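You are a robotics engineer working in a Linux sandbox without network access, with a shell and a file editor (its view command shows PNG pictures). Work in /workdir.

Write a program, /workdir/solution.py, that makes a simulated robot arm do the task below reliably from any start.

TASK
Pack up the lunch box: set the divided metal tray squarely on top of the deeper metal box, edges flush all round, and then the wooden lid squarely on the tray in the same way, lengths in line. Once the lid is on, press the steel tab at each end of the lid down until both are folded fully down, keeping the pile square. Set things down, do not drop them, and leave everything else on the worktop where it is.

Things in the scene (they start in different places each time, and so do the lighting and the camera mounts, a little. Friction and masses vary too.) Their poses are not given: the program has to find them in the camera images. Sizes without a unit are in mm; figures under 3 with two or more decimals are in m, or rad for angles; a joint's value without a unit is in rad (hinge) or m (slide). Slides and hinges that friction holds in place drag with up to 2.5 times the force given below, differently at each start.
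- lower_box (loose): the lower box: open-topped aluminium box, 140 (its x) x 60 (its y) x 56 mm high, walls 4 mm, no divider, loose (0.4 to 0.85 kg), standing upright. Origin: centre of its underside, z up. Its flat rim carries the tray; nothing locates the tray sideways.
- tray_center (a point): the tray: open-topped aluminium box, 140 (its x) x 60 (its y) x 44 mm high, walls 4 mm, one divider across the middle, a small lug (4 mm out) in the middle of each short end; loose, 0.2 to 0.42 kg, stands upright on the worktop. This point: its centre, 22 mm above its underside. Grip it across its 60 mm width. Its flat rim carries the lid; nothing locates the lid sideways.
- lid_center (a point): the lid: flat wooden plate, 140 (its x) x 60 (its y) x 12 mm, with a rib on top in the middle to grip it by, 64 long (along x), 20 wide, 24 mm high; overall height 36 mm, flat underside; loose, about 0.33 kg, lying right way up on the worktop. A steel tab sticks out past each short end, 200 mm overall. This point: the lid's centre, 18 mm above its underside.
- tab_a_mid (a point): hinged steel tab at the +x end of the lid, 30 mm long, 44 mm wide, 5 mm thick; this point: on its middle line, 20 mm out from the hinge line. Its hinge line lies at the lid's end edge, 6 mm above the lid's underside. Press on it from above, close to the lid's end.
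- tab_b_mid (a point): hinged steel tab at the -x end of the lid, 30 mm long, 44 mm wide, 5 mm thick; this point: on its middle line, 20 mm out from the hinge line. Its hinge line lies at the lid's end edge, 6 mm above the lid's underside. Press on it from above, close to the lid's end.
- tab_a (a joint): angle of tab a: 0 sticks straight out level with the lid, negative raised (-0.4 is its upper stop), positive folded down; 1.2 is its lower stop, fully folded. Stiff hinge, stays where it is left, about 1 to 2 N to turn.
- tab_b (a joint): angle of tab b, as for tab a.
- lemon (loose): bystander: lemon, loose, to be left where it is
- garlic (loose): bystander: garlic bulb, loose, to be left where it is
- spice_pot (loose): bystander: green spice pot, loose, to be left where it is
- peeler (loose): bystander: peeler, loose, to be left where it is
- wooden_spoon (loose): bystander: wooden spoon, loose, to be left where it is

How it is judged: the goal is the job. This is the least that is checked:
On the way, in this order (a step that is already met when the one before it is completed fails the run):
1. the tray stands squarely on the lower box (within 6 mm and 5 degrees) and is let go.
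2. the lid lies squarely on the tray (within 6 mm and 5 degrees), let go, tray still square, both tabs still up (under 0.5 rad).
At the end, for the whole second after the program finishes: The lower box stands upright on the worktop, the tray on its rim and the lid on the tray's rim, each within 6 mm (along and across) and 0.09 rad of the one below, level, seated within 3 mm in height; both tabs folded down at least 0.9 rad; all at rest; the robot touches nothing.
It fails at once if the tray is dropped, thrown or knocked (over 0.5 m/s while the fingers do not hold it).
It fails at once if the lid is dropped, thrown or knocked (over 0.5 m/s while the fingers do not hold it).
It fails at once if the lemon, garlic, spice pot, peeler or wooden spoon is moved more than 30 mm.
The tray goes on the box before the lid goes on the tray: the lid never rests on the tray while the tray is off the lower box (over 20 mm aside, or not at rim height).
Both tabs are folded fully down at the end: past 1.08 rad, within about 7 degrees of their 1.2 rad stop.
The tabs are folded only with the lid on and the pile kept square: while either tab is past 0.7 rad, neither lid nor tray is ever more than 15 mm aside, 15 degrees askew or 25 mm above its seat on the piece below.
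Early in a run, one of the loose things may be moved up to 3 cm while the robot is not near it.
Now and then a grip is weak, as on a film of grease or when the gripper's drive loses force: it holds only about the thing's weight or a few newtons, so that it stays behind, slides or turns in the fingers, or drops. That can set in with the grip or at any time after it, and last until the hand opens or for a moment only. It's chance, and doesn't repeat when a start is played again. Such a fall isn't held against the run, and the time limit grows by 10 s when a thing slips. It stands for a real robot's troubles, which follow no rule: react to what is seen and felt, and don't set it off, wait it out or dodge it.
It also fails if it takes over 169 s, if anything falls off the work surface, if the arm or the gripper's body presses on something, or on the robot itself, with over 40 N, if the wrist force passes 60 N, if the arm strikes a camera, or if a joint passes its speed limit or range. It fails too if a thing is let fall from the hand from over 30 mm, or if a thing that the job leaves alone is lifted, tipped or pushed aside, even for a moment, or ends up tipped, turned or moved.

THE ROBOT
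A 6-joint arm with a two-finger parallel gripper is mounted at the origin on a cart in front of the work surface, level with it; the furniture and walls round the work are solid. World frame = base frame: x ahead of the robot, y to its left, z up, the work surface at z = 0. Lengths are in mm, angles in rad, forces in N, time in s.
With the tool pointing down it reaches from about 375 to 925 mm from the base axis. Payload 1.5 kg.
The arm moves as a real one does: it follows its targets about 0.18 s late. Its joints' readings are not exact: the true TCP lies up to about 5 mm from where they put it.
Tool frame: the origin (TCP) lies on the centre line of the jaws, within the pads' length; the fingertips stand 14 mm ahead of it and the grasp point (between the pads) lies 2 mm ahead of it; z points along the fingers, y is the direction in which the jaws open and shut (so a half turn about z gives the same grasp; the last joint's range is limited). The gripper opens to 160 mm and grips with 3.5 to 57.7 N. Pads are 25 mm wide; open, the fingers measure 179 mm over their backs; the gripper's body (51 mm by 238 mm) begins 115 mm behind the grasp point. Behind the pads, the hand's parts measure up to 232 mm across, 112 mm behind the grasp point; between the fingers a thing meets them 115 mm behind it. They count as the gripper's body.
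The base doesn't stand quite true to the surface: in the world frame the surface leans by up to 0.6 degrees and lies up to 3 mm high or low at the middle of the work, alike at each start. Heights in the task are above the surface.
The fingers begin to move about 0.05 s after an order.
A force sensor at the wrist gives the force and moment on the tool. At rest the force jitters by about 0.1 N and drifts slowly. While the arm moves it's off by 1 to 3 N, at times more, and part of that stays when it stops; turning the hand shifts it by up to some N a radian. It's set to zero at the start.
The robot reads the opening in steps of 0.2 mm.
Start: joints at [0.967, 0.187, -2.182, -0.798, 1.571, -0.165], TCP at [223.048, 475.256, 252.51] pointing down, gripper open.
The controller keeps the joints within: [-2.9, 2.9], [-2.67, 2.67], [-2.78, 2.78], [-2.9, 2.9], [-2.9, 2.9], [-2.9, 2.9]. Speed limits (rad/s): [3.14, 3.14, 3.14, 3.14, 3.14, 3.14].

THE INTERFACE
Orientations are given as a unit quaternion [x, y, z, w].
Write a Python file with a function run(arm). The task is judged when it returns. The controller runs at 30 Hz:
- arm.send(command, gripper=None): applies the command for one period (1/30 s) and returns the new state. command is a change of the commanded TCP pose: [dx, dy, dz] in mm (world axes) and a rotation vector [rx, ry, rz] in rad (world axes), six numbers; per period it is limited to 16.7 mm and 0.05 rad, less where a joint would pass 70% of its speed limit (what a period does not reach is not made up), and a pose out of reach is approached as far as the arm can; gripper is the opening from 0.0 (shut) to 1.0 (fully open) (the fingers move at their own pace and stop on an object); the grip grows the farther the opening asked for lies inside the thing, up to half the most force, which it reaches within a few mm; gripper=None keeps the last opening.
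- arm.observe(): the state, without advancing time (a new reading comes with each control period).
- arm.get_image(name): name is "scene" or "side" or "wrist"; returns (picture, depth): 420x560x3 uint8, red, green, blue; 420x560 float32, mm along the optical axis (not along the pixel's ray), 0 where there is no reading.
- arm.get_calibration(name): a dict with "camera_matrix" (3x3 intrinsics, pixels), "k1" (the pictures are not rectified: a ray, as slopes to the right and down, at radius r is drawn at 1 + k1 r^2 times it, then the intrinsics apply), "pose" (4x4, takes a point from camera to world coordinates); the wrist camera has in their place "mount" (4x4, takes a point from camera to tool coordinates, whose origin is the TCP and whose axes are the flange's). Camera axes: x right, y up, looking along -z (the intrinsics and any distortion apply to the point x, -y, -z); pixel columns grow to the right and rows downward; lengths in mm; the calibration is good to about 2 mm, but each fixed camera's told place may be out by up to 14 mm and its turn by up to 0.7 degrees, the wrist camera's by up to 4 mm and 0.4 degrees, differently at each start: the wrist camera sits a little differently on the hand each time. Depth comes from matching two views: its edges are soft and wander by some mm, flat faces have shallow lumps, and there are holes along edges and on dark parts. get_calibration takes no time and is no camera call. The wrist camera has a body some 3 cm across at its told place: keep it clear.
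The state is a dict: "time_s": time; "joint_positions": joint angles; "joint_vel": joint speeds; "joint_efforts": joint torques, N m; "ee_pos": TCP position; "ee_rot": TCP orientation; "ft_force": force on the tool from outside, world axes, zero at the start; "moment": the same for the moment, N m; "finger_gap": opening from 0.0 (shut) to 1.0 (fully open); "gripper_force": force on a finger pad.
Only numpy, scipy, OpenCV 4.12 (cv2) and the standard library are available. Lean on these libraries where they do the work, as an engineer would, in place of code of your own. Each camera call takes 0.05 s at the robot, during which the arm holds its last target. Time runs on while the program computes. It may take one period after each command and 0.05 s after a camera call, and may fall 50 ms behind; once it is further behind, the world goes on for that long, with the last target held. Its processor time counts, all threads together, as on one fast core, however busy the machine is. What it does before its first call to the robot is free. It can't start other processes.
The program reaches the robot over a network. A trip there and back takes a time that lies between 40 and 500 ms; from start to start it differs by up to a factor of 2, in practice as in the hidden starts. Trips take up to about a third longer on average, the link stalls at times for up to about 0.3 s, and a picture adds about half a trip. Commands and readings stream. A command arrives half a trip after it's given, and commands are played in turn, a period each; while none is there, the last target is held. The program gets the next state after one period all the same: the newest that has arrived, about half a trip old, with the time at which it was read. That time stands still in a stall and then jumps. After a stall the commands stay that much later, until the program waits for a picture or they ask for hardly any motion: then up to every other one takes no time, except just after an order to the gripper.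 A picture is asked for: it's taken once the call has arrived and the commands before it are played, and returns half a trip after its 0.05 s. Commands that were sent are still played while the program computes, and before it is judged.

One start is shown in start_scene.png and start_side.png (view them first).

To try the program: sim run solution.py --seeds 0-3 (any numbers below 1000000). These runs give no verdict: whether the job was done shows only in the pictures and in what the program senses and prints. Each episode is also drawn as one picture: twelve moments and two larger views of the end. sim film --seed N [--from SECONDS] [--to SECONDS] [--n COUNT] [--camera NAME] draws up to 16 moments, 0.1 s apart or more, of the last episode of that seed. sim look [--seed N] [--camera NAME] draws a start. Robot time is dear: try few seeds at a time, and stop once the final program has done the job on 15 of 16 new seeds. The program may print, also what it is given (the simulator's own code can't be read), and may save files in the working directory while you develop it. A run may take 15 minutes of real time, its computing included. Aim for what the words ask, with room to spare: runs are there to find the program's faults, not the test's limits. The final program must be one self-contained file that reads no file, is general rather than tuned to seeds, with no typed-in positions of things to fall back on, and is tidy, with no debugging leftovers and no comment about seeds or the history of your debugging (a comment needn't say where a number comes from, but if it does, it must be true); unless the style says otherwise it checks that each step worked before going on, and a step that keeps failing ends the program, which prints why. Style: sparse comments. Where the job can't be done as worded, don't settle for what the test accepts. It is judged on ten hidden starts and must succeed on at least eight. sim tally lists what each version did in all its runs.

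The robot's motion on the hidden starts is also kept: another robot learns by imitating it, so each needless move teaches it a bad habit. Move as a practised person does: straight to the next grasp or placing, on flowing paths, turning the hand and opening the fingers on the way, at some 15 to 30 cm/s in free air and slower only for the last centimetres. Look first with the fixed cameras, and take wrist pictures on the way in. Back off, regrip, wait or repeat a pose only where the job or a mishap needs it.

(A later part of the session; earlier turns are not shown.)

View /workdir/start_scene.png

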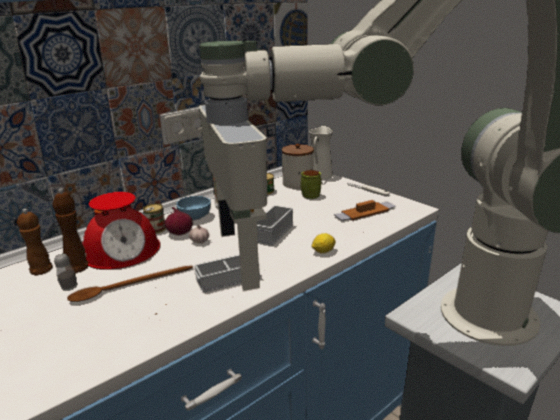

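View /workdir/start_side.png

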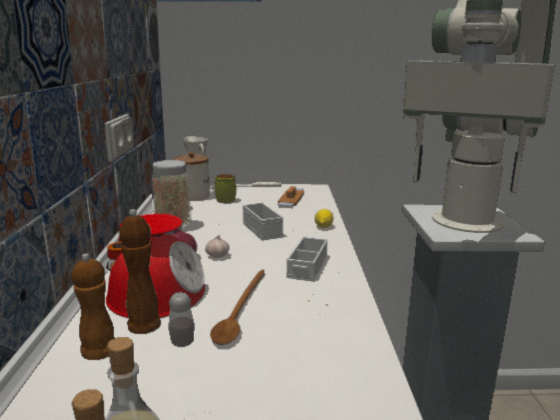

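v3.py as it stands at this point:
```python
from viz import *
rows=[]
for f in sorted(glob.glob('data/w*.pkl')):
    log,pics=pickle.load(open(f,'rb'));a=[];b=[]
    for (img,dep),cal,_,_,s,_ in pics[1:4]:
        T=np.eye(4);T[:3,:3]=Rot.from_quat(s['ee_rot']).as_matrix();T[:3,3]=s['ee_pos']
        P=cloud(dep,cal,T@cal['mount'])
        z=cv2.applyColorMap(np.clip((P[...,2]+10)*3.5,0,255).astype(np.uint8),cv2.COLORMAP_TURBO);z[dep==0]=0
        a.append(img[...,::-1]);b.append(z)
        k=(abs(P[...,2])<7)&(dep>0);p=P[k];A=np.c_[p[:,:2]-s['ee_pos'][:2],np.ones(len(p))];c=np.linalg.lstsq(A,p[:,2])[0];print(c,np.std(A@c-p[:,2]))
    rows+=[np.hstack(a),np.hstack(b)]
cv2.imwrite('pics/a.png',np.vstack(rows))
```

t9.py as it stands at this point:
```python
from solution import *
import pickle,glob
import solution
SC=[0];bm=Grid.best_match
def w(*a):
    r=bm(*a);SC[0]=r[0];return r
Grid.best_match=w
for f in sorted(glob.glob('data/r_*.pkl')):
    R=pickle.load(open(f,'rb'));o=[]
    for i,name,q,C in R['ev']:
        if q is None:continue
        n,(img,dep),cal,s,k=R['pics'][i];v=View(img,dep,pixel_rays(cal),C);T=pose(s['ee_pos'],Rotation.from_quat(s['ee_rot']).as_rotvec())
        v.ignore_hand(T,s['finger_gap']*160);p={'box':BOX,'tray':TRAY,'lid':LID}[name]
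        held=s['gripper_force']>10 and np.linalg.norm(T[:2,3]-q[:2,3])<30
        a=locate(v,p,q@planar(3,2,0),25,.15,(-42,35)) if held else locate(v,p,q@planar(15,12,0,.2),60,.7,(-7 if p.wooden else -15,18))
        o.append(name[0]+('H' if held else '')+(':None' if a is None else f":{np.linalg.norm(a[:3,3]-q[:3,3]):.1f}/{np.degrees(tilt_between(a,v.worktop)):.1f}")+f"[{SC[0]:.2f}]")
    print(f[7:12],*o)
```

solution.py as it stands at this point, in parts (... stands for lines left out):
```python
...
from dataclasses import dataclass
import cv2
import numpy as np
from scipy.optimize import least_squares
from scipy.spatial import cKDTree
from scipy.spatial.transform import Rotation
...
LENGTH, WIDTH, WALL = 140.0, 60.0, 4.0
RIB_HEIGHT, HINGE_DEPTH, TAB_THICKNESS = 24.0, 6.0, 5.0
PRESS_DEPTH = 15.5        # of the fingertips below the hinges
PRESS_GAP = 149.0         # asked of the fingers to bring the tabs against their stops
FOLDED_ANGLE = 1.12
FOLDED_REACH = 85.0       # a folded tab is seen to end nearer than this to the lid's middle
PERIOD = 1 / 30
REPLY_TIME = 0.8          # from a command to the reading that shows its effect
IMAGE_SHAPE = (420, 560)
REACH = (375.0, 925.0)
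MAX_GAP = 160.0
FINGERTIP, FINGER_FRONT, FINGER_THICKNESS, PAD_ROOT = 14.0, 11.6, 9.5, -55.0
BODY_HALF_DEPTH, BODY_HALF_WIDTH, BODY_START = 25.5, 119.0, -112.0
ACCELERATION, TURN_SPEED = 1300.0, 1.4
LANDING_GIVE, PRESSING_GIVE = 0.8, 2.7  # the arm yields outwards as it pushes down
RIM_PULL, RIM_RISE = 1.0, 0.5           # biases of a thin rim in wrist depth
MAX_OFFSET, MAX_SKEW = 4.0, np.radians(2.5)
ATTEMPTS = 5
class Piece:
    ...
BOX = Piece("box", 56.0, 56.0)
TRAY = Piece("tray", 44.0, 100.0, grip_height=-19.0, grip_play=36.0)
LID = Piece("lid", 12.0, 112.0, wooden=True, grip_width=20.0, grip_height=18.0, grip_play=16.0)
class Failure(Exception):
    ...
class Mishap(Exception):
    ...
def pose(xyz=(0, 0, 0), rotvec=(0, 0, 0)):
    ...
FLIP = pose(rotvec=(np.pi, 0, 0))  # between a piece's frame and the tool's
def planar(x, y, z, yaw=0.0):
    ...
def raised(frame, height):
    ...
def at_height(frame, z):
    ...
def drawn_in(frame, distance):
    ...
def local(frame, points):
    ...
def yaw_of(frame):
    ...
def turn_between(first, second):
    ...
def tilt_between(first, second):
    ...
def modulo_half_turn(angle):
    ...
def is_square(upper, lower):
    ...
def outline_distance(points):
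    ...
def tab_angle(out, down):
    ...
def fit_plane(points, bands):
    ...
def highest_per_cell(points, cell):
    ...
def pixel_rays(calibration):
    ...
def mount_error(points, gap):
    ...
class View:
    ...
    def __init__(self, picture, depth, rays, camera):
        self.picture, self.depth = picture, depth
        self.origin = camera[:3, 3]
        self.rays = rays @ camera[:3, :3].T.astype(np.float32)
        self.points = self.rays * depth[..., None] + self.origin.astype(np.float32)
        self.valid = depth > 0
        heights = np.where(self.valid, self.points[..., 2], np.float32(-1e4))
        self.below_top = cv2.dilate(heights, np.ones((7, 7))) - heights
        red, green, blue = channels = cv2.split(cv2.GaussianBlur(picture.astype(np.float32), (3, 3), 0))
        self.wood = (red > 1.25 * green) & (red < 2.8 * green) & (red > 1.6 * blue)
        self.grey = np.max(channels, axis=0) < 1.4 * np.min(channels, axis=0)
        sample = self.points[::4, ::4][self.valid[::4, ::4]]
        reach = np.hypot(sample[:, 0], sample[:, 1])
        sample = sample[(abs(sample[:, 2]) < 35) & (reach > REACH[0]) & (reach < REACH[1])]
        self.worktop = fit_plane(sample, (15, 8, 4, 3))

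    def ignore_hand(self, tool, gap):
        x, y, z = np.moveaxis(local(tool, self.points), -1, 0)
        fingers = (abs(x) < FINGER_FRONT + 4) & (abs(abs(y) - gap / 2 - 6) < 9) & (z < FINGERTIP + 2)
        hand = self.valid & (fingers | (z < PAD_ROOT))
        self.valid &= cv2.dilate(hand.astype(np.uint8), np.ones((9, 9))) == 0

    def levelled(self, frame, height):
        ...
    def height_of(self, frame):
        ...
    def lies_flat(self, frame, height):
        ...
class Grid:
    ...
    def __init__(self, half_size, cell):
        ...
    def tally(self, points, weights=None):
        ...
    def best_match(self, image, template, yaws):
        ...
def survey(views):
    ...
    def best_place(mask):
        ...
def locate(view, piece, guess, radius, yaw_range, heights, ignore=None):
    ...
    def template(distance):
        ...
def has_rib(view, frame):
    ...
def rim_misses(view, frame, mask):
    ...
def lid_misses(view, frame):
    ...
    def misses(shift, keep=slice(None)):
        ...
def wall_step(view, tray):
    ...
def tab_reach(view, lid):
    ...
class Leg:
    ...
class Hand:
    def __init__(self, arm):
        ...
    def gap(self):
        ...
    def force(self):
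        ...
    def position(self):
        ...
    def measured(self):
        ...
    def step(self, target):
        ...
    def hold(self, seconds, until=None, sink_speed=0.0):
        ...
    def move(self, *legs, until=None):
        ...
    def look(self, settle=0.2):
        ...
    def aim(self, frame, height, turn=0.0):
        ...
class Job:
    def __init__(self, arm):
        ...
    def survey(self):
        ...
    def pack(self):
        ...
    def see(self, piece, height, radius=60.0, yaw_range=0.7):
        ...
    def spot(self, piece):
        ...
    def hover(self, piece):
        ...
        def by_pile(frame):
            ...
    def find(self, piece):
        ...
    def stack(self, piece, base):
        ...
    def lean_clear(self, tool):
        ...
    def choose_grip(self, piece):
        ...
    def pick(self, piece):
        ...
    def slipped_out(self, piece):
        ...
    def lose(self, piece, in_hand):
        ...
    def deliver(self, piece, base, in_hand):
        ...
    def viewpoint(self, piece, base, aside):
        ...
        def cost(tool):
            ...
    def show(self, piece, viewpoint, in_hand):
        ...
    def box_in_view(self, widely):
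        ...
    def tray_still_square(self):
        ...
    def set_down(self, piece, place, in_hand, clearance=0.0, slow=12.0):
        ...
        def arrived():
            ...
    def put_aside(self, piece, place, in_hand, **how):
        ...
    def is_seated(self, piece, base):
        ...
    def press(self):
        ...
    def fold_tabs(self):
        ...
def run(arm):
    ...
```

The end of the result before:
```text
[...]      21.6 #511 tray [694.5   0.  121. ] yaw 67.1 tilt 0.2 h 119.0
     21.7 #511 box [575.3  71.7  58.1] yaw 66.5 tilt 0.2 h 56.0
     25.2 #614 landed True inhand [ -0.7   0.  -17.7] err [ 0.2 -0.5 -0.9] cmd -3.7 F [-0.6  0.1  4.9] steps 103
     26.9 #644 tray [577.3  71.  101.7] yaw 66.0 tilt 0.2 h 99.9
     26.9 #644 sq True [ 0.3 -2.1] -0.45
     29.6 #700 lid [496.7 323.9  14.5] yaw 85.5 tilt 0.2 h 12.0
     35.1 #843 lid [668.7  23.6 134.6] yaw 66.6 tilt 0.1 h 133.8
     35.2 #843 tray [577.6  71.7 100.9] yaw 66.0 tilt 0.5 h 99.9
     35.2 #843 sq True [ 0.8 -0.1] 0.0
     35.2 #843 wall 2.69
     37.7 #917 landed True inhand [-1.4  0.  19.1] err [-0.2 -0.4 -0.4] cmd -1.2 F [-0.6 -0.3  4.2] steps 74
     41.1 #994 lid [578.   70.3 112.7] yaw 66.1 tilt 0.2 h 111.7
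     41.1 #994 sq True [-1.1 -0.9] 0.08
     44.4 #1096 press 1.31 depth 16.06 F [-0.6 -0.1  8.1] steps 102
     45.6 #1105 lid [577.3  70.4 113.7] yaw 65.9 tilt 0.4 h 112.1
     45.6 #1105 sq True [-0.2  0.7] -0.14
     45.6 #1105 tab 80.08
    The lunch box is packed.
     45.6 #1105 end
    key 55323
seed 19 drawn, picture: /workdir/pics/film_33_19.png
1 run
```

```bash
cd /workdir; sim run solution.py --seeds 100-107 | tee f1.txt
```

```text
seed 100: ran (36.69 s, 0.59 s of it while the program computed)
  peaks (forces smoothed over 0.04 s; joint_speed as a share of its limit): {'wrist_N': 8.01, 'joint_speed': 0.44}
  printed:
    The lunch box is packed.
seed 101: ran (38.53 s, 0.57 s of it while the program computed)
  peaks (forces smoothed over 0.04 s; joint_speed as a share of its limit): {'wrist_N': 7.22, 'joint_speed': 0.44}
  printed:
    The lunch box is packed.
seed 102: ran (33.81 s, 0.58 s of it while the program computed)
  peaks (forces smoothed over 0.04 s; joint_speed as a share of its limit): {'wrist_N': 7.31, 'joint_speed': 0.44}
  printed:
    The lunch box is packed.
seed 103: ran (36.13 s, 0.59 s of it while the program computed)
  peaks (forces smoothed over 0.04 s; joint_speed as a share of its limit): {'wrist_N': 9.59, 'joint_speed': 0.44}
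  printed:
    The lunch box is packed.
seed 104: ran (36.31 s, 0.58 s of it while the program computed)
  peaks (forces smoothed over 0.04 s; joint_speed as a share of its limit): {'wrist_N': 12.4, 'joint_speed': 0.44}
  printed:
    The lunch box is packed.
seed 105: ran (34.53 s, 0.58 s of it while the program computed)
  peaks (forces smoothed over 0.04 s; joint_speed as a share of its limit): {'wrist_N': 7.48, 'joint_speed': 0.44}
  printed:
    The lunch box is packed.
seed 106: ran (36.33 s, 0.57 s of it while the program computed)
  peaks (forces smoothed over 0.04 s; joint_speed as a share of its limit): {'wrist_N': 10.27, 'joint_speed': 0.43}
  printed:
    The lunch box is packed.
seed 107: ran (38.66 s, 0.57 s of it while the program computed)
  peaks (forces smoothed over 0.04 s; joint_speed as a share of its limit): {'wrist_N': 12.46, 'joint_speed': 0.44}
  printed:
    The lunch box is packed.
seed 100 drawn, picture: /workdir/pics/film_41_100.png
seed 101 drawn, picture: /workdir/pics/film_41_101.png
seed 102 drawn, picture: /workdir/pics/film_41_102.png
seed 103 drawn, picture: /workdir/pics/film_41_103.png
seed 104 drawn, picture: /workdir/pics/film_41_104.png
seed 105 drawn, picture: /workdir/pics/film_41_105.png
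seed 106 drawn, picture: /workdir/pics/film_41_106.png
seed 107 drawn, picture: /workdir/pics/film_41_107.png
8 run
```

```bash
cd /workdir; sim run solution.py --seeds 108-115 | grep -v drawn; sim tally | tail -8; python3 - <<'E'
import cv2,glob,numpy as np
o=[]
for s in range(100,116):
    im=cv2.imread(sorted(glob.glob(f'pics/film_*_{s}.png'))[-1])
    a=im[675+110:675+330,140:460];b=cv2.resize(im[675+170:675+335,600+190:600+400],(280,220),interpolation=cv2.INTER_CUBIC)
    t=np.hstack([a,b]);cv2.putText(t,str(s),(4,18),0,.6,(0,0,255),2);o.append(t)
o+=[o[0]*0]*2
cv2.imwrite('pics/a.png',np.vstack([np.hstack(o[i:i+3]) for i in range(0,18,3)]))
E
```

View /workdir/pics/a.png

```text
seed 108: ran (92.68 s, 2.23 s of it while the program computed)
  peaks (forces smoothed over 0.04 s; joint_speed as a share of its limit): {'wrist_N': 12.18, 'joint_speed': 0.44}
  printed:
    The lid is not square on the tray.
    The lid is not square on the tray.
    The lid is not square on the tray.
    The lid is not square on the tray.
    The lid is not square on the tray.
    Stopped: the lid is still not on the tray after 5 tries.
seed 109: ran (36.34 s, 0.68 s of it while the program computed)
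  peaks (forces smoothed over 0.04 s; joint_speed as a share of its limit): {'wrist_N': 11.0, 'joint_speed': 0.42}
  printed:
    The lunch box is packed.
seed 110: ran (41.48 s, 0.58 s of it while the program computed)
  peaks (forces smoothed over 0.04 s; joint_speed as a share of its limit): {'wrist_N': 7.86, 'joint_speed': 0.44}
  printed:
    The tray slipped out of the fingers.
    The lunch box is packed.
seed 111: ran (35.93 s, 0.57 s of it while the program computed)
  peaks (forces smoothed over 0.04 s; joint_speed as a share of its limit): {'wrist_N': 11.26, 'joint_speed': 0.44}
  printed:
    The lunch box is packed.
seed 112: ran (36.93 s, 0.53 s of it while the program computed)
  peaks (forces smoothed over 0.04 s; joint_speed as a share of its limit): {'wrist_N': 8.02, 'joint_speed': 0.53}
  printed:
    The lunch box is packed.
seed 113: ran (34.15 s, 0.57 s of it while the program computed)
  peaks (forces smoothed over 0.04 s; joint_speed as a share of its limit): {'wrist_N': 9.52, 'joint_speed': 0.44}
  printed:
    The lunch box is packed.
seed 114: ran (34.66 s, 0.57 s of it while the program computed)
  peaks (forces smoothed over 0.04 s; joint_speed as a share of its limit): {'wrist_N': 8.46, 'joint_speed': 0.42}
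  printed:
    The lunch box is packed.
seed 115: ran (37.28 s, 0.55 s of it while the program computed)
  peaks (forces smoothed over 0.04 s; joint_speed as a share of its limit): {'wrist_N': 12.22, 'joint_speed': 0.44}
  printed:
    The lunch box is packed.
8 run
version 7, dev1.py: 1 runs, on seeds 17; peak wrist force 9 N, highest fall 0 mm, largest shift of a thing to be left alone 0 mm
version 8, dev2.py: 1 runs, on seeds 18; peak wrist force 8 N, highest fall 41 mm, largest shift of a thing to be left alone 3 mm
version 9, dev1.py: 1 runs, on seeds 18; peak wrist force 1 N, highest fall 0 mm, largest shift of a thing to be left alone 0 mm
version 10, dev2.py: 1 runs, on seeds 0; peak wrist force 3 N, highest fall 0 mm, largest shift of a thing to be left alone 0 mm
version 11, dev1.py: 1 runs, on seeds 18; peak wrist force 9 N, highest fall 0 mm, largest shift of a thing to be left alone 0 mm
version 12, dev2.py: 1 runs, on seeds 0; peak wrist force 13 N, highest fall 0 mm, largest shift of a thing to be left alone 0 mm
version 13, dev1.py: 1 runs, on seeds 19; peak wrist force 10 N, highest fall 0 mm, largest shift of a thing to be left alone 0 mm
version 14, solution.py as it stands: 16 runs, on seeds 100-115; peak wrist force 12 N, highest fall 0 mm, largest shift of a thing to be left alone 0 mm
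```

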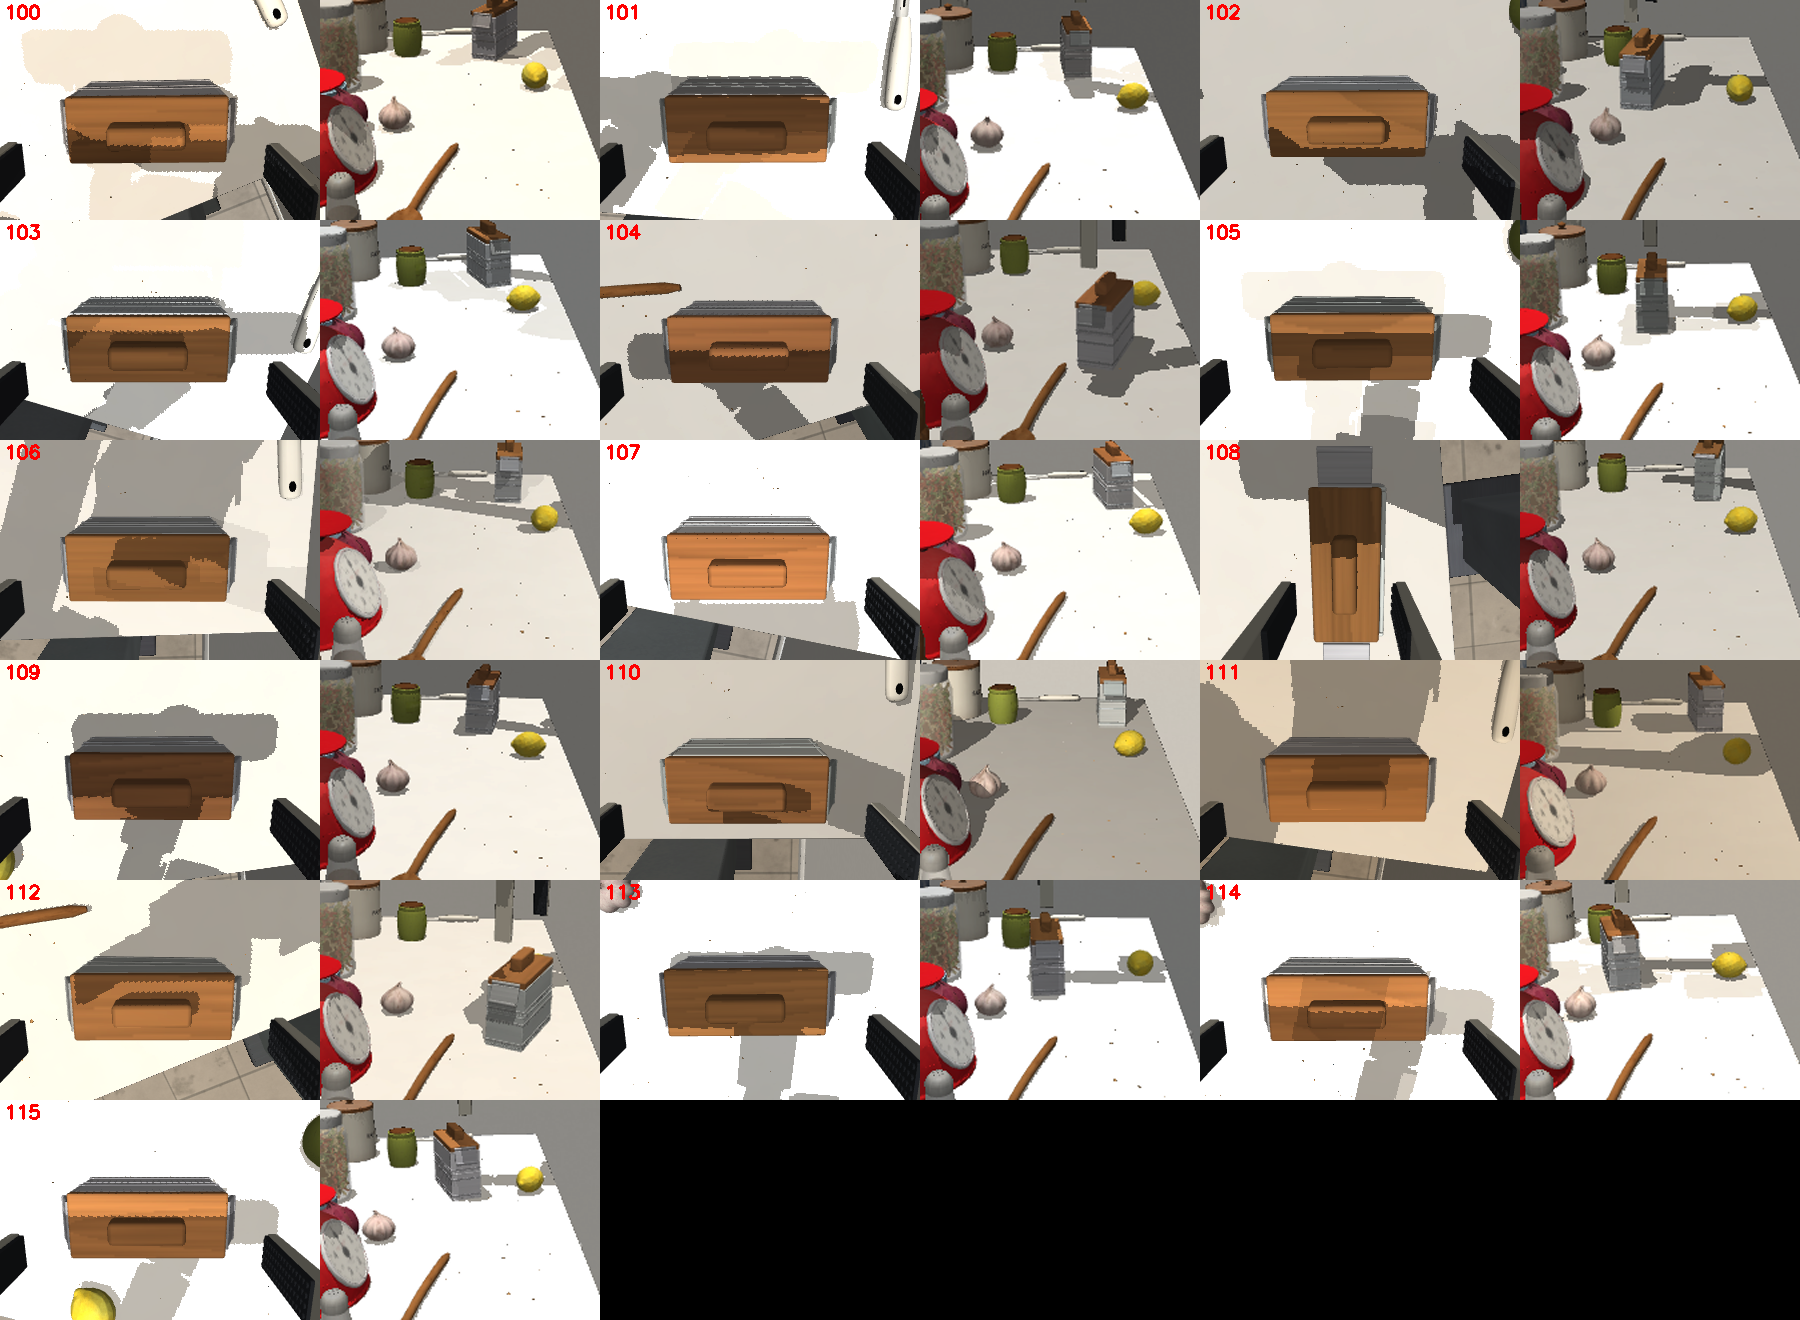

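```bash
cd /workdir; sim film --seed 108 --from 23 --to 45 --n 16 --camera wrist
```

```text
picture: /workdir/pics/part_1_108.png
```

View /workdir/pics/part_1_108.png

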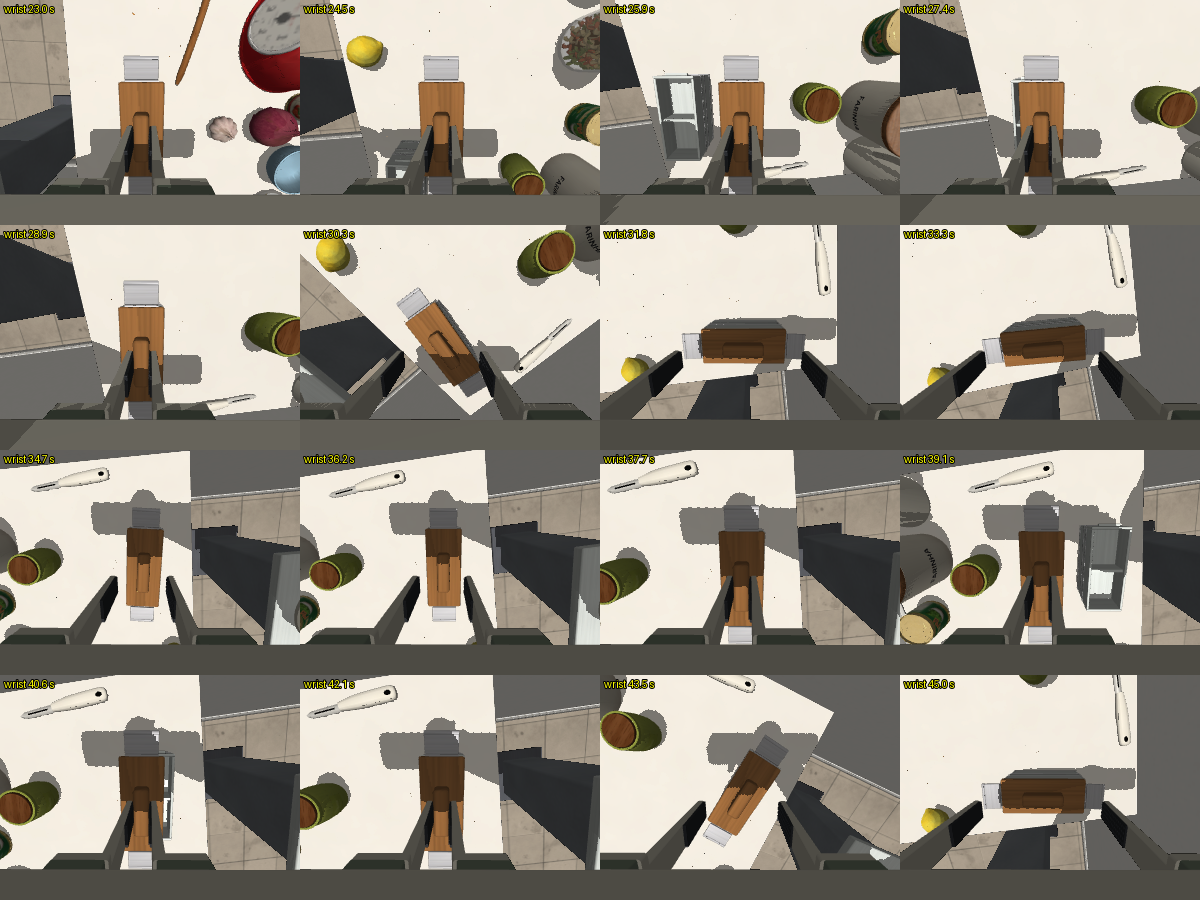

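```bash
cd /workdir; cp solution.py v14.py; printf 'ATTEMPTS = 1\nINSPECT = False\n' > inj6.py; cat solution.py devtail.py inj6.py > dev1.py; sim run dev1.py --seeds 108 | tee log.txt; cat > t10.py <<'E'
from solution import *
import pickle,sys
R=pickle.load(open(f'data/r_{sys.argv[1]}.pkl','rb'));i,name,q,C=[e for e in R['ev'] if e[0]==7][0]
n,(img,dep),cal,s,k=R['pics'][i];v=View(img,dep,pixel_rays(cal),C)
z=cv2.applyColorMap(np.clip((v.points[...,2]-80)*4,0,255).astype(np.uint8),cv2.COLORMAP_TURBO);z[dep==0]=0
f=lambda a:cv2.resize(a[130:310,130:410],None,fx=3,fy=3,interpolation=cv2.INTER_NEAREST)
cv2.imwrite('pics/b.png',np.vstack([np.hstack([f(img[...,::-1]),f(cv2.convertScaleAbs(img[...,::-1].copy(),alpha=3))]),np.hstack([f(z),f(np.dstack([v.wood*255]*3).astype(np.uint8))])]))
print(img[200:215:3,230:300:14])
E
python3 t10.py $(grep key log.txt | awk '{print $2}')
```

View /workdir/pics/b.png

```text
seed 108: ran (37.25 s, 0.76 s of it while the program computed)
  peaks (forces smoothed over 0.04 s; joint_speed as a share of its limit): {'wrist_N': 6.93, 'joint_speed': 0.44}
  printed:
      6.3 #110 mount [-1.7 -0.5  1.1]
      6.3 #110 tray [596.5  30.9  42.7] yaw 109.7 tilt 0.3 h 44.0
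     11.2 #228 tray [ 587.8 -180.3  121.7] yaw 90.0 tilt 0.3 h 123.7
     11.2 #228 box [ 473.6 -186.8   54.6] yaw 81.3 tilt 0.3 h 56.2
     13.4 #295 landed True inhand [  1.4   0.  -18.8] err [-0.  -0.5 -0.2] cmd -1.0 F [-0.7  0.2  4.6] steps 67
     15.2 #324 tray [ 472.8 -187.7   97.3] yaw 81.0 tilt 0.5 h 100.1
     15.2 #324 sq True [-1.   0.7] -0.31
     19.5 #418 lid [522.6 305.8  12.5] yaw 91.9 tilt 0.1 h 12.0
     26.2 #594 lid [ 573.6 -209.3  129.7] yaw 80.9 tilt 0.3 h 132.2
     26.3 #594 tray [ 473.7 -187.3   98. ] yaw 81.1 tilt 0.2 h 100.2
     26.3 #594 sq True [ 0.6 -0.8] 0.12
     26.3 #594 wall 0.12
     28.7 #665 landed True inhand [-0.7  0.  18.8] err [-0.1 -0.  -0.3] cmd -1.0 F [-0.7  0.1  4.4] steps 71
     32.2 #742 lid None
    The lid is not square on the tray.
     32.3 #742 lid None
     35.5 #812 lid None
     35.6 #812 lid [ 473.8 -187.8  109.2] yaw 81.9 tilt 0.1 h 112.0
    Stopped: the lid is still not on the tray after 1 tries.
     35.6 #812 end
    key 55684
seed 108 drawn, picture: /workdir/pics/film_50_108.png
1 run
[[[62 50 36]
  [63 50 40]
  [63 51 38]
  [61 49 38]
  [59 43 35]]

 [[60 49 38]
  [62 51 39]
  [59 46 35]
  [58 45 35]
  [58 46 34]]

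 [[63 48 38]
  [63 50 38]
  [59 45 35]
  [58 46 34]
  [58 45 34]]

 [[63 51 42]
  [59 45 35]
  [56 42 29]
  [57 43 32]
  [51 38 25]]

 [[59 46 36]
  [58 46 32]
  [58 43 33]
  [58 45 33]
  [55 43 31]]]
```

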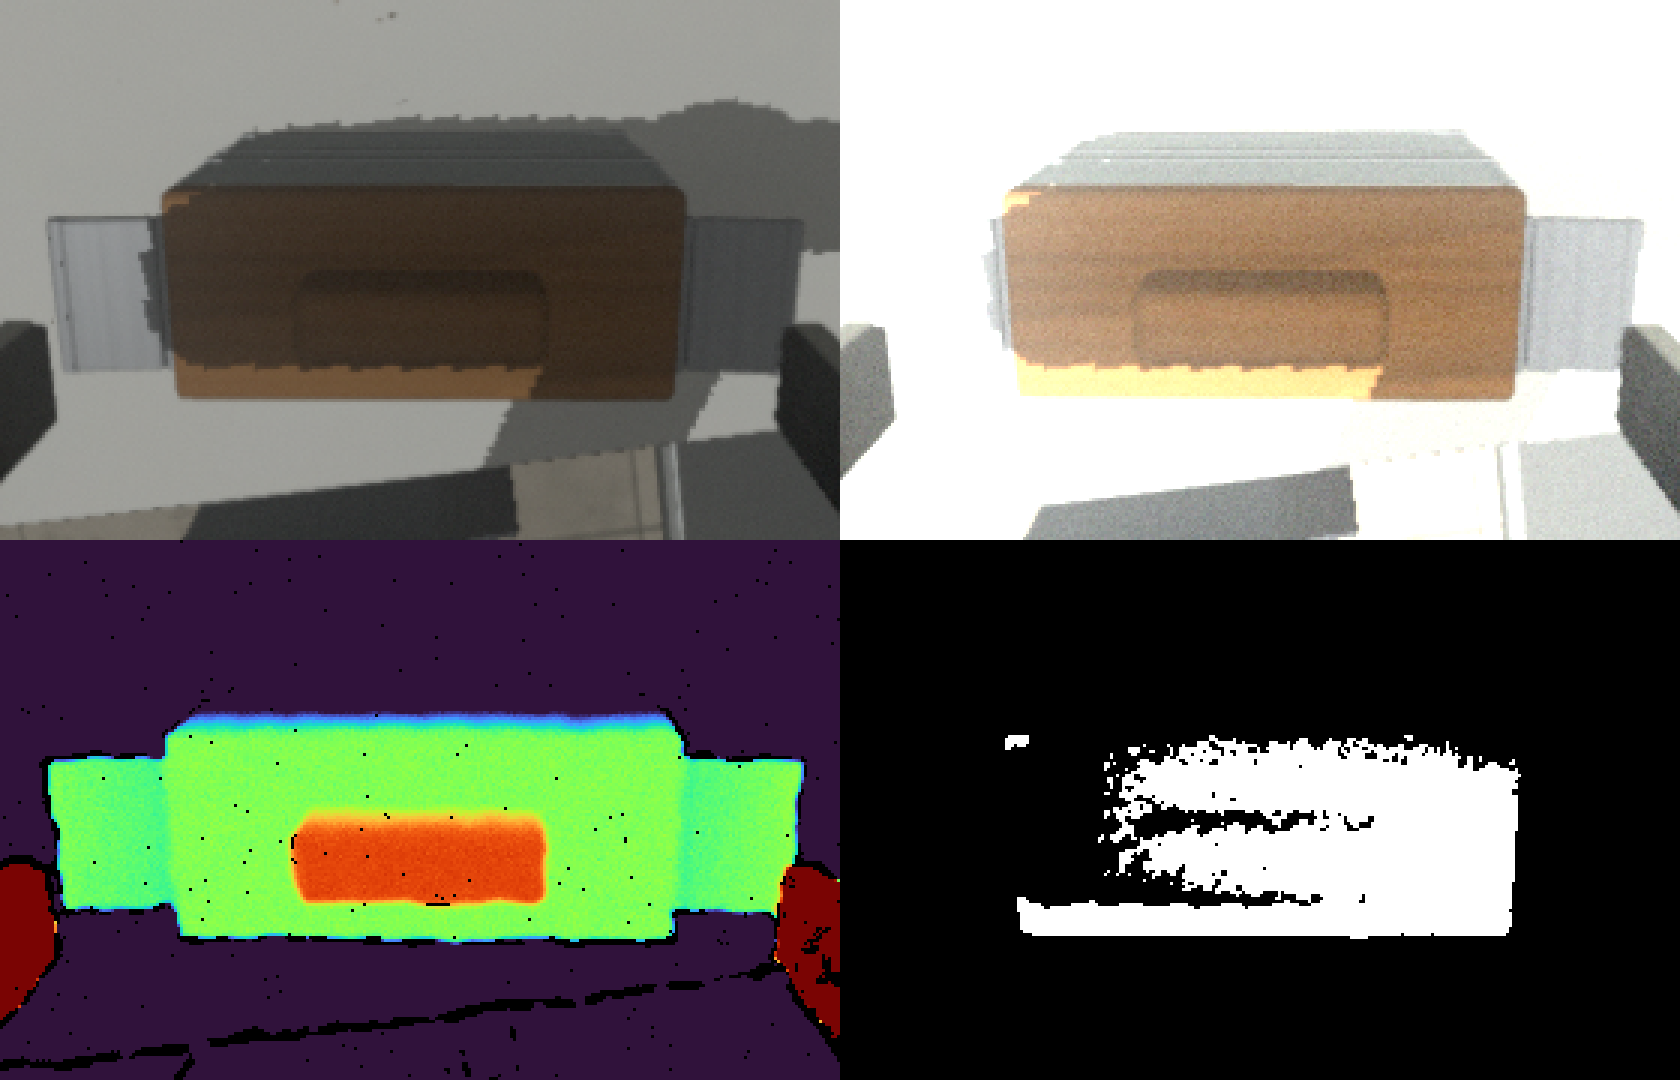

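```bash
cd /workdir; cat > t11.py <<'E'
from solution import *
import pickle,glob
np.set_printoptions(precision=2,suppress=True,linewidth=200)
W=[];M=[];T=[];WB=[]
for f in sorted(glob.glob('data/r_*.pkl')):
    R=pickle.load(open(f,'rb'))
    for i,name,q,C in R['ev']:
        if q is None:
            if name!='lid':continue
            q=R['ev'][-1][2]
        n,(img,dep),cal,s,k=R['pics'][i];v=View(img,dep,pixel_rays(cal),C);v.ignore_hand(pose(s['ee_pos'],Rotation.from_quat(s['ee_rot']).as_rotvec()),s['finger_gap']*160)
        tb=v.valid&(abs(local(v.worktop,v.points)[...,2])<3);c=np.median(img[tb],0);WB.append(c/c.mean())
        r,g,b=cv2.split(cv2.GaussianBlur(img.astype(np.float32),(3,3),0)*(c.mean()/c).astype(np.float32))
        p=local(q,v.points);sat=r/(b+1e-3);hue=(r-g)/(r-b+1e-3)
        T.append(np.percentile(sat[tb],[90,97]))
        if name=='lid':
            m=v.valid&(outline_distance(p)<-3)&(p[...,2]>-3);W.append(np.r_[np.percentile(sat[m],[.5,50]),np.percentile(hue[m],[.5,50,99.5])])
        else:
            m=v.valid&(outline_distance(p)<0)&(p[...,2]>-30)&(p[...,2]<3);M.append(np.percentile((np.max([r,g,b],0)/np.min([r,g,b],0))[m],[50,99]))
for n,a in (('wood',W),('metal',M),('table',T),('wb',WB)):print(n,len(a));print(np.percentile(a,[0,5,50,95,100],axis=0).T)
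E
python3 t11.py
```

```text
wood 93
[[1.29 1.39 2.22 2.61 2.78]
 [1.68 1.86 2.42 2.93 3.11]
 [0.45 0.47 0.52 0.55 0.57]
 [0.51 0.52 0.55 0.58 0.6 ]
 [0.54 0.56 0.61 0.65 0.67]]
metal 117
[[1.02 1.02 1.05 1.09 1.11]
 [1.04 1.04 1.07 1.13 1.15]]
table 210
[[1.   1.   1.01 1.1  1.22]
 [1.   1.01 1.04 1.15 1.23]]
wb 210
[[0.96 0.97 1.   1.03 1.04]
 [0.99 1.   1.01 1.04 1.04]
 [0.95 0.96 0.99 1.03 1.04]]
```

```bash
cd /workdir; python3 - <<'E'
s=open('solution.py').read()
a=s.index("        red, green, blue = channels");b=s.index("    def ignore_hand")
s=s[:a]+'''        sample = self.points[::4, ::4]
        reach = np.hypot(sample[..., 0], sample[..., 1])
        low = self.valid[::4, ::4] & (abs(sample[..., 2]) < 35) & (reach > REACH[0]) & (reach < REACH[1])
        self.worktop = fit_plane(sample[low], (15, 8, 4, 3))
        white = np.median(picture[::4, ::4][low], axis=0).astype(np.float32)
        red, green, blue = channels = cv2.split(cv2.GaussianBlur(picture / white, (3, 3), 0))
        # Glare pales the wood in shadow but leaves its hue.
        self.wood = (red > 1.26 * blue) & (abs(red - green - 0.57 * (red - blue)) < 0.19 * (red - blue))
        self.grey = np.max(channels, axis=0) < 1.3 * np.min(channels, axis=0)

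'''+s[b:]
open('solution.py','w').write(s)
E
sed -i 's/if q is None:continue/if q is None:\n            if name!="lid":continue\n            q=R["ev"][-1][2]/' t9.py
python3 t9.py | sed 's/ [tb]H\?:[^ ]*//g' | cut -c1-190; python3 t9.py | grep -c None
cat > t12.py <<'E'
import solution as A, v14 as B, pickle,glob,numpy as np
for f in sorted(glob.glob('data/r_*.pkl')):
    R=pickle.load(open(f,'rb'));o=[]
    for M in (A,B):
        r,h,e=M.survey([M.View(*R['pics'][i][1],M.pixel_rays(R['pics'][i][2]),R['pics'][i][2]['pose']) for i in(0,1)])
        o.append([int(np.linalg.norm(q[:2,3]-[e[2] for e in R['ev'] if e[1]==p.name and e[2] is not None][0][:2,3])) for p,q in r.items()])
    print(f[7:12],*o)
E
python3 t12.py
```

```text
54236 l:0.3/0.0[0.85] lH:0.3/0.3[0.59] l:0.1/0.1[0.84] l:0.1/0.2[0.83]
54253 l:0.2/0.1[0.86] lH:0.2/0.2[0.57] l:0.1/0.0[0.85] l:0.0/0.2[0.85]
54271 l:0.2/0.0[0.77] lH:0.2/0.3[0.61] l:0.1/0.1[0.83] l:0.1/0.2[0.84]
54287 l:0.1/0.0[0.85] lH:0.1/0.0[0.61] l:0.2/0.1[0.84] l:0.1/0.3[0.83]
54545 l:0.2/0.1[0.83] lH:0.2/7.1[0.61] l:0.1/0.1[0.83] l:0.1/0.1[0.83] lH:0.0/0.4[0.61] l:0.1/0.1[0.84] l:0.1/0.2[0.84]
54790 l:0.4/0.1[0.85] lH:0.3/0.1[0.62] l:0.4/0.1[0.85] lH:0.3/0.1[0.62] l:0.2/0.1[0.84] l:0.2/0.1[0.84] l:0.1/0.1[0.81] l:11.0/0.0[0.77] l:0.1/0.0[0.75] lH:0.3/0.1[0.60] l:0.1/0.1[0.84] l:0.
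54940 l:0.2/0.0[0.85] lH:0.1/0.1[0.62] l:0.0/0.2[0.84] l:0.1/0.2[0.84]
55101 l:0.1/0.1[0.86] lH:0.3/0.1[0.61] l:0.2/0.1[0.84] l:0.0/0.3[0.84]
55323 l:0.6/0.1[0.85] lH:0.5/0.1[0.59] l:0.2/0.2[0.85] l:0.2/0.4[0.84]
55684 l:0.3/0.0[0.85] lH:0.1/0.3[0.60] l:0.5/0.0[0.83] l:0.5/0.0[0.83] l:0.6/0.1[0.84] l:0.6/0.1[0.84]
56017 l:0.3/0.1[0.84] lH:1.1/0.1[0.60] l:0.1/0.1[0.85] l:0.1/0.2[0.85]
56075 l:0.7/0.0[0.86] lH:2.0/0.3[0.60] l:1.5/0.1[0.84]
56306 l:0.1/0.1[0.84] lH:0.1/0.1[0.60] l:0.3/0.1[0.84] l:0.0/0.2[0.85]
56727 l:0.1/0.1[0.85] lH:0.3/0.1[0.59] l:0.2/0.0[0.85] l:0.1/0.3[0.85]
56803 l:0.2/0.1[0.85] lH:0.1/0.2[0.60] l:0.1/0.0[0.84] l:0.2/0.3[0.84]
56921 l:0.2/0.0[0.86] l:0.1/0.1[0.85] lH:0.6/0.1[0.61] l:0.1/0.1[0.84] l:0.1/0.3[0.84]
56998 l:0.2/0.1[0.85] lH:0.1/0.2[0.61] l:0.1/0.1[0.84] l:0.1/0.4[0.84]
57463 l:0.2/0.1[0.85] lH:0.0/0.2[0.59] l:0.3/0.0[0.83] l:0.1/0.1[0.84]
57489 l:0.2/0.1[0.86] lH:0.2/0.1[0.62] l:0.0/0.0[0.84] l:0.1/0.3[0.84]
57649 l:0.1/0.0[0.85] lH:0.1/0.1[0.61] l:0.1/0.1[0.85] l:0.1/0.2[0.84]
0
54236 [8, 13, 15] [8, 13, 15]
54253 [15, 18, 21] [15, 18, 27]
54271 [15, 16, 29] [15, 16, 29]
54287 [6, 7, 6] [6, 7, 12]
54545 [9, 7, 23] [9, 7, 23]
54790 [4, 22, 7] [4, 22, 8]
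54940 [3, 1, 8] [3, 1, 8]
55101 [5, 25, 4] [5, 25, 4]
55323 [42, 10, 15] [42, 10, 15]
55684 [15, 8, 3] [15, 8, 3]
56017 [16, 20, 17] [16, 20, 17]
56075 [4, 8, 3] [4, 8, 3]
56306 [22, 3, 7] [22, 3, 1]
56727 [20, 1, 2] [20, 1, 2]
56803 [16, 14, 20] [16, 14, 20]
56921 [7, 11, 8] [7, 11, 8]
56998 [9, 6, 30] [9, 6, 30]
57463 [10, 19, 16] [10, 19, 16]
57489 [10, 31, 13] [10, 31, 13]
57649 [5, 5, 9] [5, 5, 9]
```

```bash
cd /workdir; sim run solution.py --seeds 108 | grep -v drawn; sim run solution.py --seeds 200-215 | grep -v -E "drawn|printed"; sim tally | tail -3; python3 - <<'E'
import cv2,glob,numpy as np,os
o=[]
for s in list(range(200,216))+[108]:
    im=cv2.imread(max(glob.glob(f'pics/film_*_{s}.png'),key=os.path.getmtime))
    a=im[675+110:675+330,140:460];b=cv2.resize(im[675+160:675+325,600+190:600+400],(280,220),interpolation=cv2.INTER_CUBIC)
    t=np.hstack([a,b]);cv2.putText(t,str(s),(4,18),0,.6,(0,0,255),2);o.append(t)
o+=[o[0]*0]
cv2.imwrite('pics/a.png',np.vstack([np.hstack(o[i:i+3]) for i in range(0,18,3)]))
E
```

View /workdir/pics/a.png

```text
seed 108: ran (38.3 s, 0.55 s of it while the program computed)
  peaks (forces smoothed over 0.04 s; joint_speed as a share of its limit): {'wrist_N': 7.14, 'joint_speed': 0.43}
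  printed:
    The lunch box is packed.
1 run
seed 200: ran (37.3 s, 0.61 s of it while the program computed)
  peaks (forces smoothed over 0.04 s; joint_speed as a share of its limit): {'wrist_N': 8.63, 'joint_speed': 0.44}
    The lunch box is packed.
seed 201: ran (36.12 s, 0.64 s of it while the program computed)
  peaks (forces smoothed over 0.04 s; joint_speed as a share of its limit): {'wrist_N': 9.52, 'joint_speed': 0.44}
    The lunch box is packed.
seed 202: ran (36.67 s, 0.62 s of it while the program computed)
  peaks (forces smoothed over 0.04 s; joint_speed as a share of its limit): {'wrist_N': 8.37, 'joint_speed': 0.44}
    The lunch box is packed.
seed 203: ran (36.22 s, 0.57 s of it while the program computed)
  peaks (forces smoothed over 0.04 s; joint_speed as a share of its limit): {'wrist_N': 9.43, 'joint_speed': 0.44}
    The lunch box is packed.
seed 204: ran (32.98 s, 0.57 s of it while the program computed)
  peaks (forces smoothed over 0.04 s; joint_speed as a share of its limit): {'wrist_N': 8.19, 'joint_speed': 0.44}
    The lunch box is packed.
seed 205: ran (33.77 s, 0.59 s of it while the program computed)
  peaks (forces smoothed over 0.04 s; joint_speed as a share of its limit): {'wrist_N': 7.98, 'joint_speed': 0.44}
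    The lunch box is packed.
seed 206: ran (34.12 s, 0.54 s of it while the program computed)
  peaks (forces smoothed over 0.04 s; joint_speed as a share of its limit): {'wrist_N': 9.73, 'joint_speed': 0.49}
    The lunch box is packed.
seed 207: ran (38.36 s, 0.62 s of it while the program computed)
  peaks (forces smoothed over 0.04 s; joint_speed as a share of its limit): {'wrist_N': 9.89, 'joint_speed': 0.43}
    The lunch box is packed.
seed 208: ran (36.53 s, 0.68 s of it while the program computed)
  peaks (forces smoothed over 0.04 s; joint_speed as a share of its limit): {'wrist_N': 8.68, 'joint_speed': 0.44}
    The lunch box is packed.
seed 209: ran (37.93 s, 0.55 s of it while the program computed)
  peaks (forces smoothed over 0.04 s; joint_speed as a share of its limit): {'wrist_N': 7.4, 'joint_speed': 0.44}
    The lunch box is packed.
seed 210: ran (37.75 s, 0.63 s of it while the program computed)
  peaks (forces smoothed over 0.04 s; joint_speed as a share of its limit): {'wrist_N': 8.61, 'joint_speed': 0.44}
    The lid slipped out of the fingers.
    The lunch box is packed.
seed 211: ran (37.26 s, 0.57 s of it while the program computed)
  peaks (forces smoothed over 0.04 s; joint_speed as a share of its limit): {'wrist_N': 7.66, 'joint_speed': 0.44}
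    The lunch box is packed.
seed 212: ran (34.78 s, 0.59 s of it while the program computed)
  peaks (forces smoothed over 0.04 s; joint_speed as a share of its limit): {'wrist_N': 8.57, 'joint_speed': 0.44}
    The lunch box is packed.
seed 213: ran (35.94 s, 0.6 s of it while the program computed)
  peaks (forces smoothed over 0.04 s; joint_speed as a share of its limit): {'wrist_N': 9.22, 'joint_speed': 0.44}
    The lunch box is packed.
seed 214: ran (34.52 s, 0.59 s of it while the program computed)
  peaks (forces smoothed over 0.04 s; joint_speed as a share of its limit): {'wrist_N': 11.89, 'joint_speed': 0.55}
    The lunch box is packed.
seed 215: ran (37.48 s, 0.57 s of it while the program computed)
  peaks (forces smoothed over 0.04 s; joint_speed as a share of its limit): {'wrist_N': 9.78, 'joint_speed': 0.44}
    The lunch box is packed.
16 run
version 14, solution.py: 16 runs, on seeds 100-115; peak wrist force 12 N, highest fall 0 mm, largest shift of a thing to be left alone 0 mm
version 15, dev1.py: 1 runs, on seeds 108; peak wrist force 7 N, highest fall 0 mm, largest shift of a thing to be left alone 0 mm
version 16, solution.py as it stands: 17 runs, on seeds 108,200-215; peak wrist force 12 N, highest fall 0 mm, largest shift of a thing to be left alone 0 mm
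```

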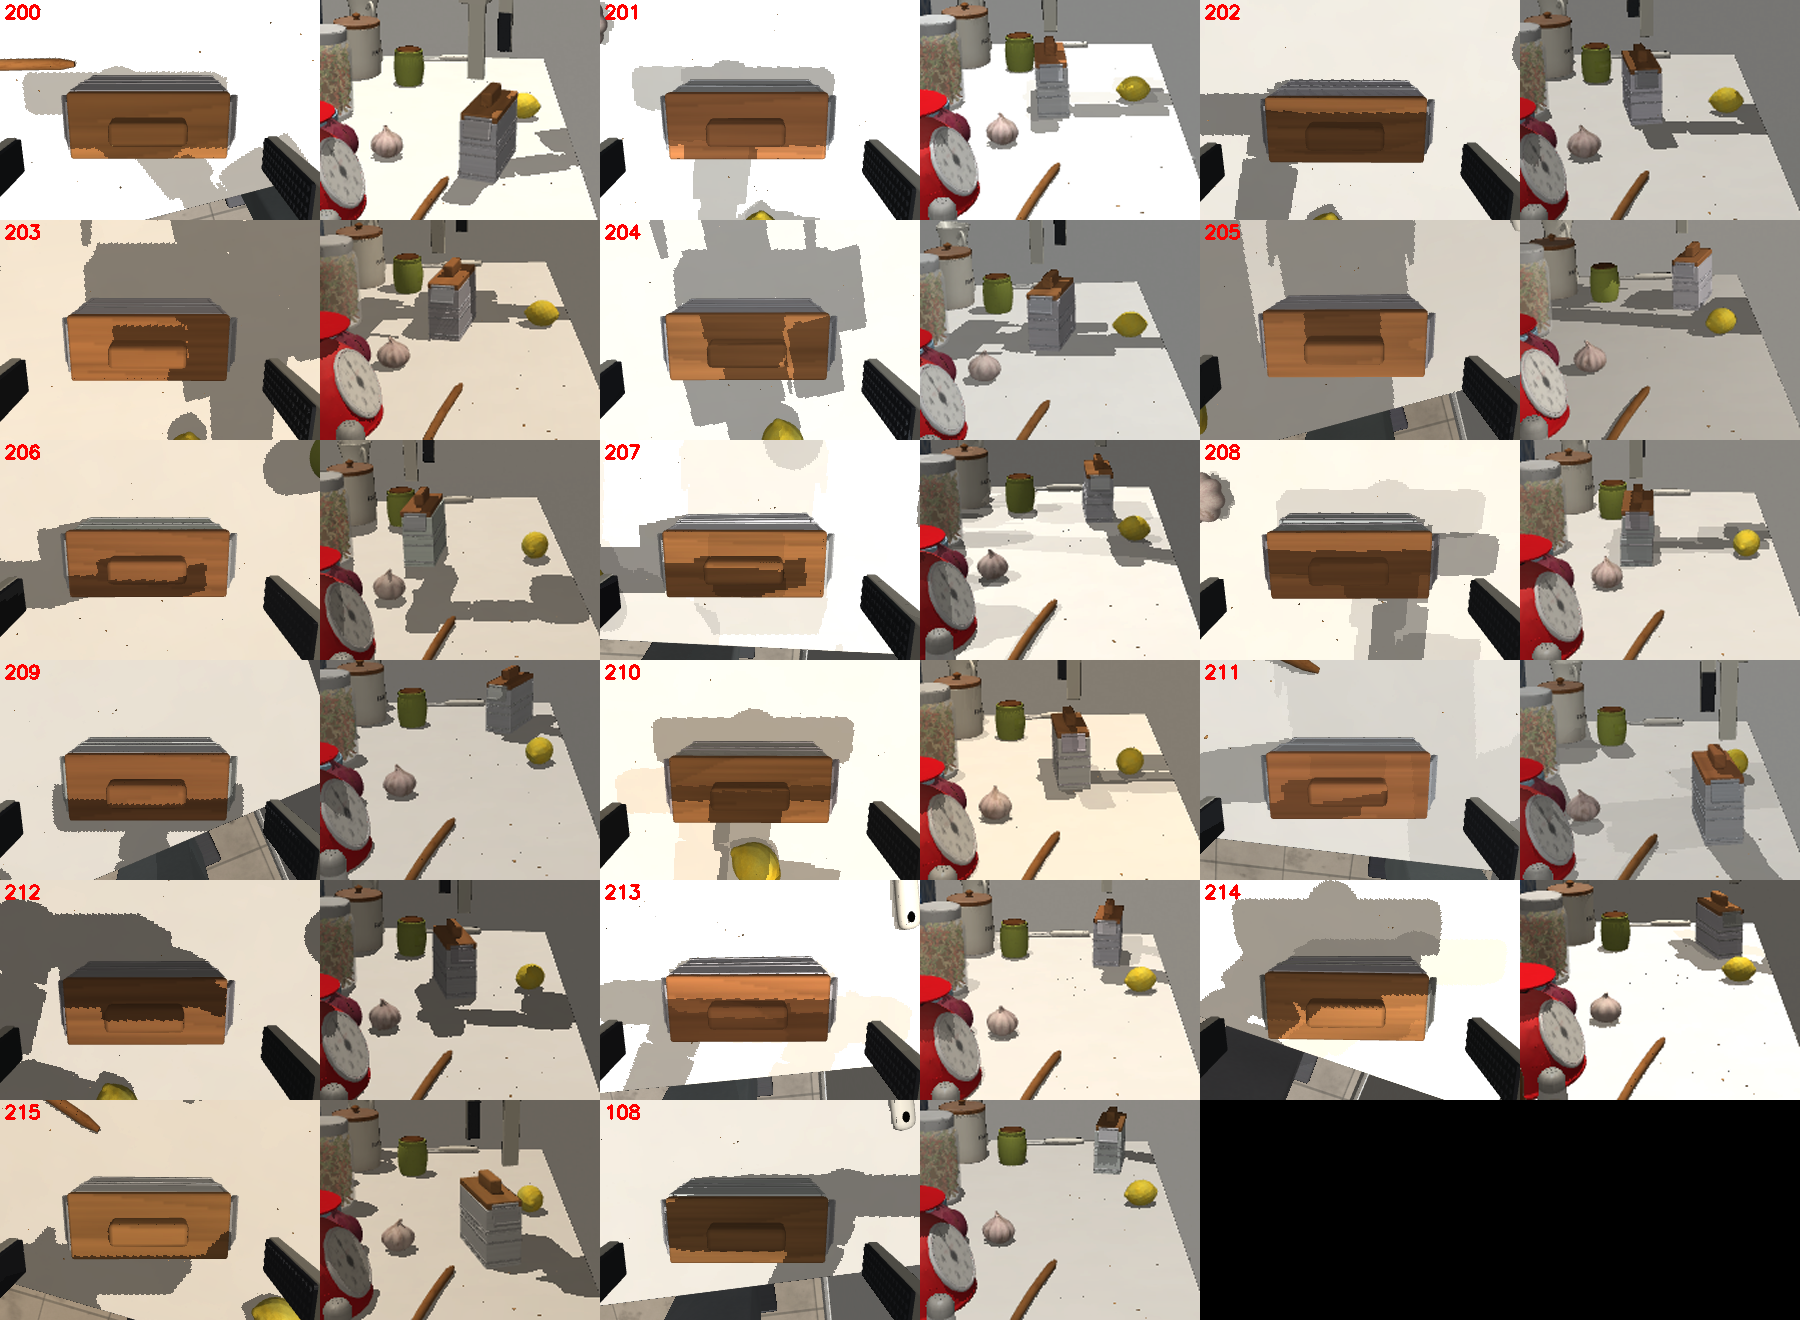

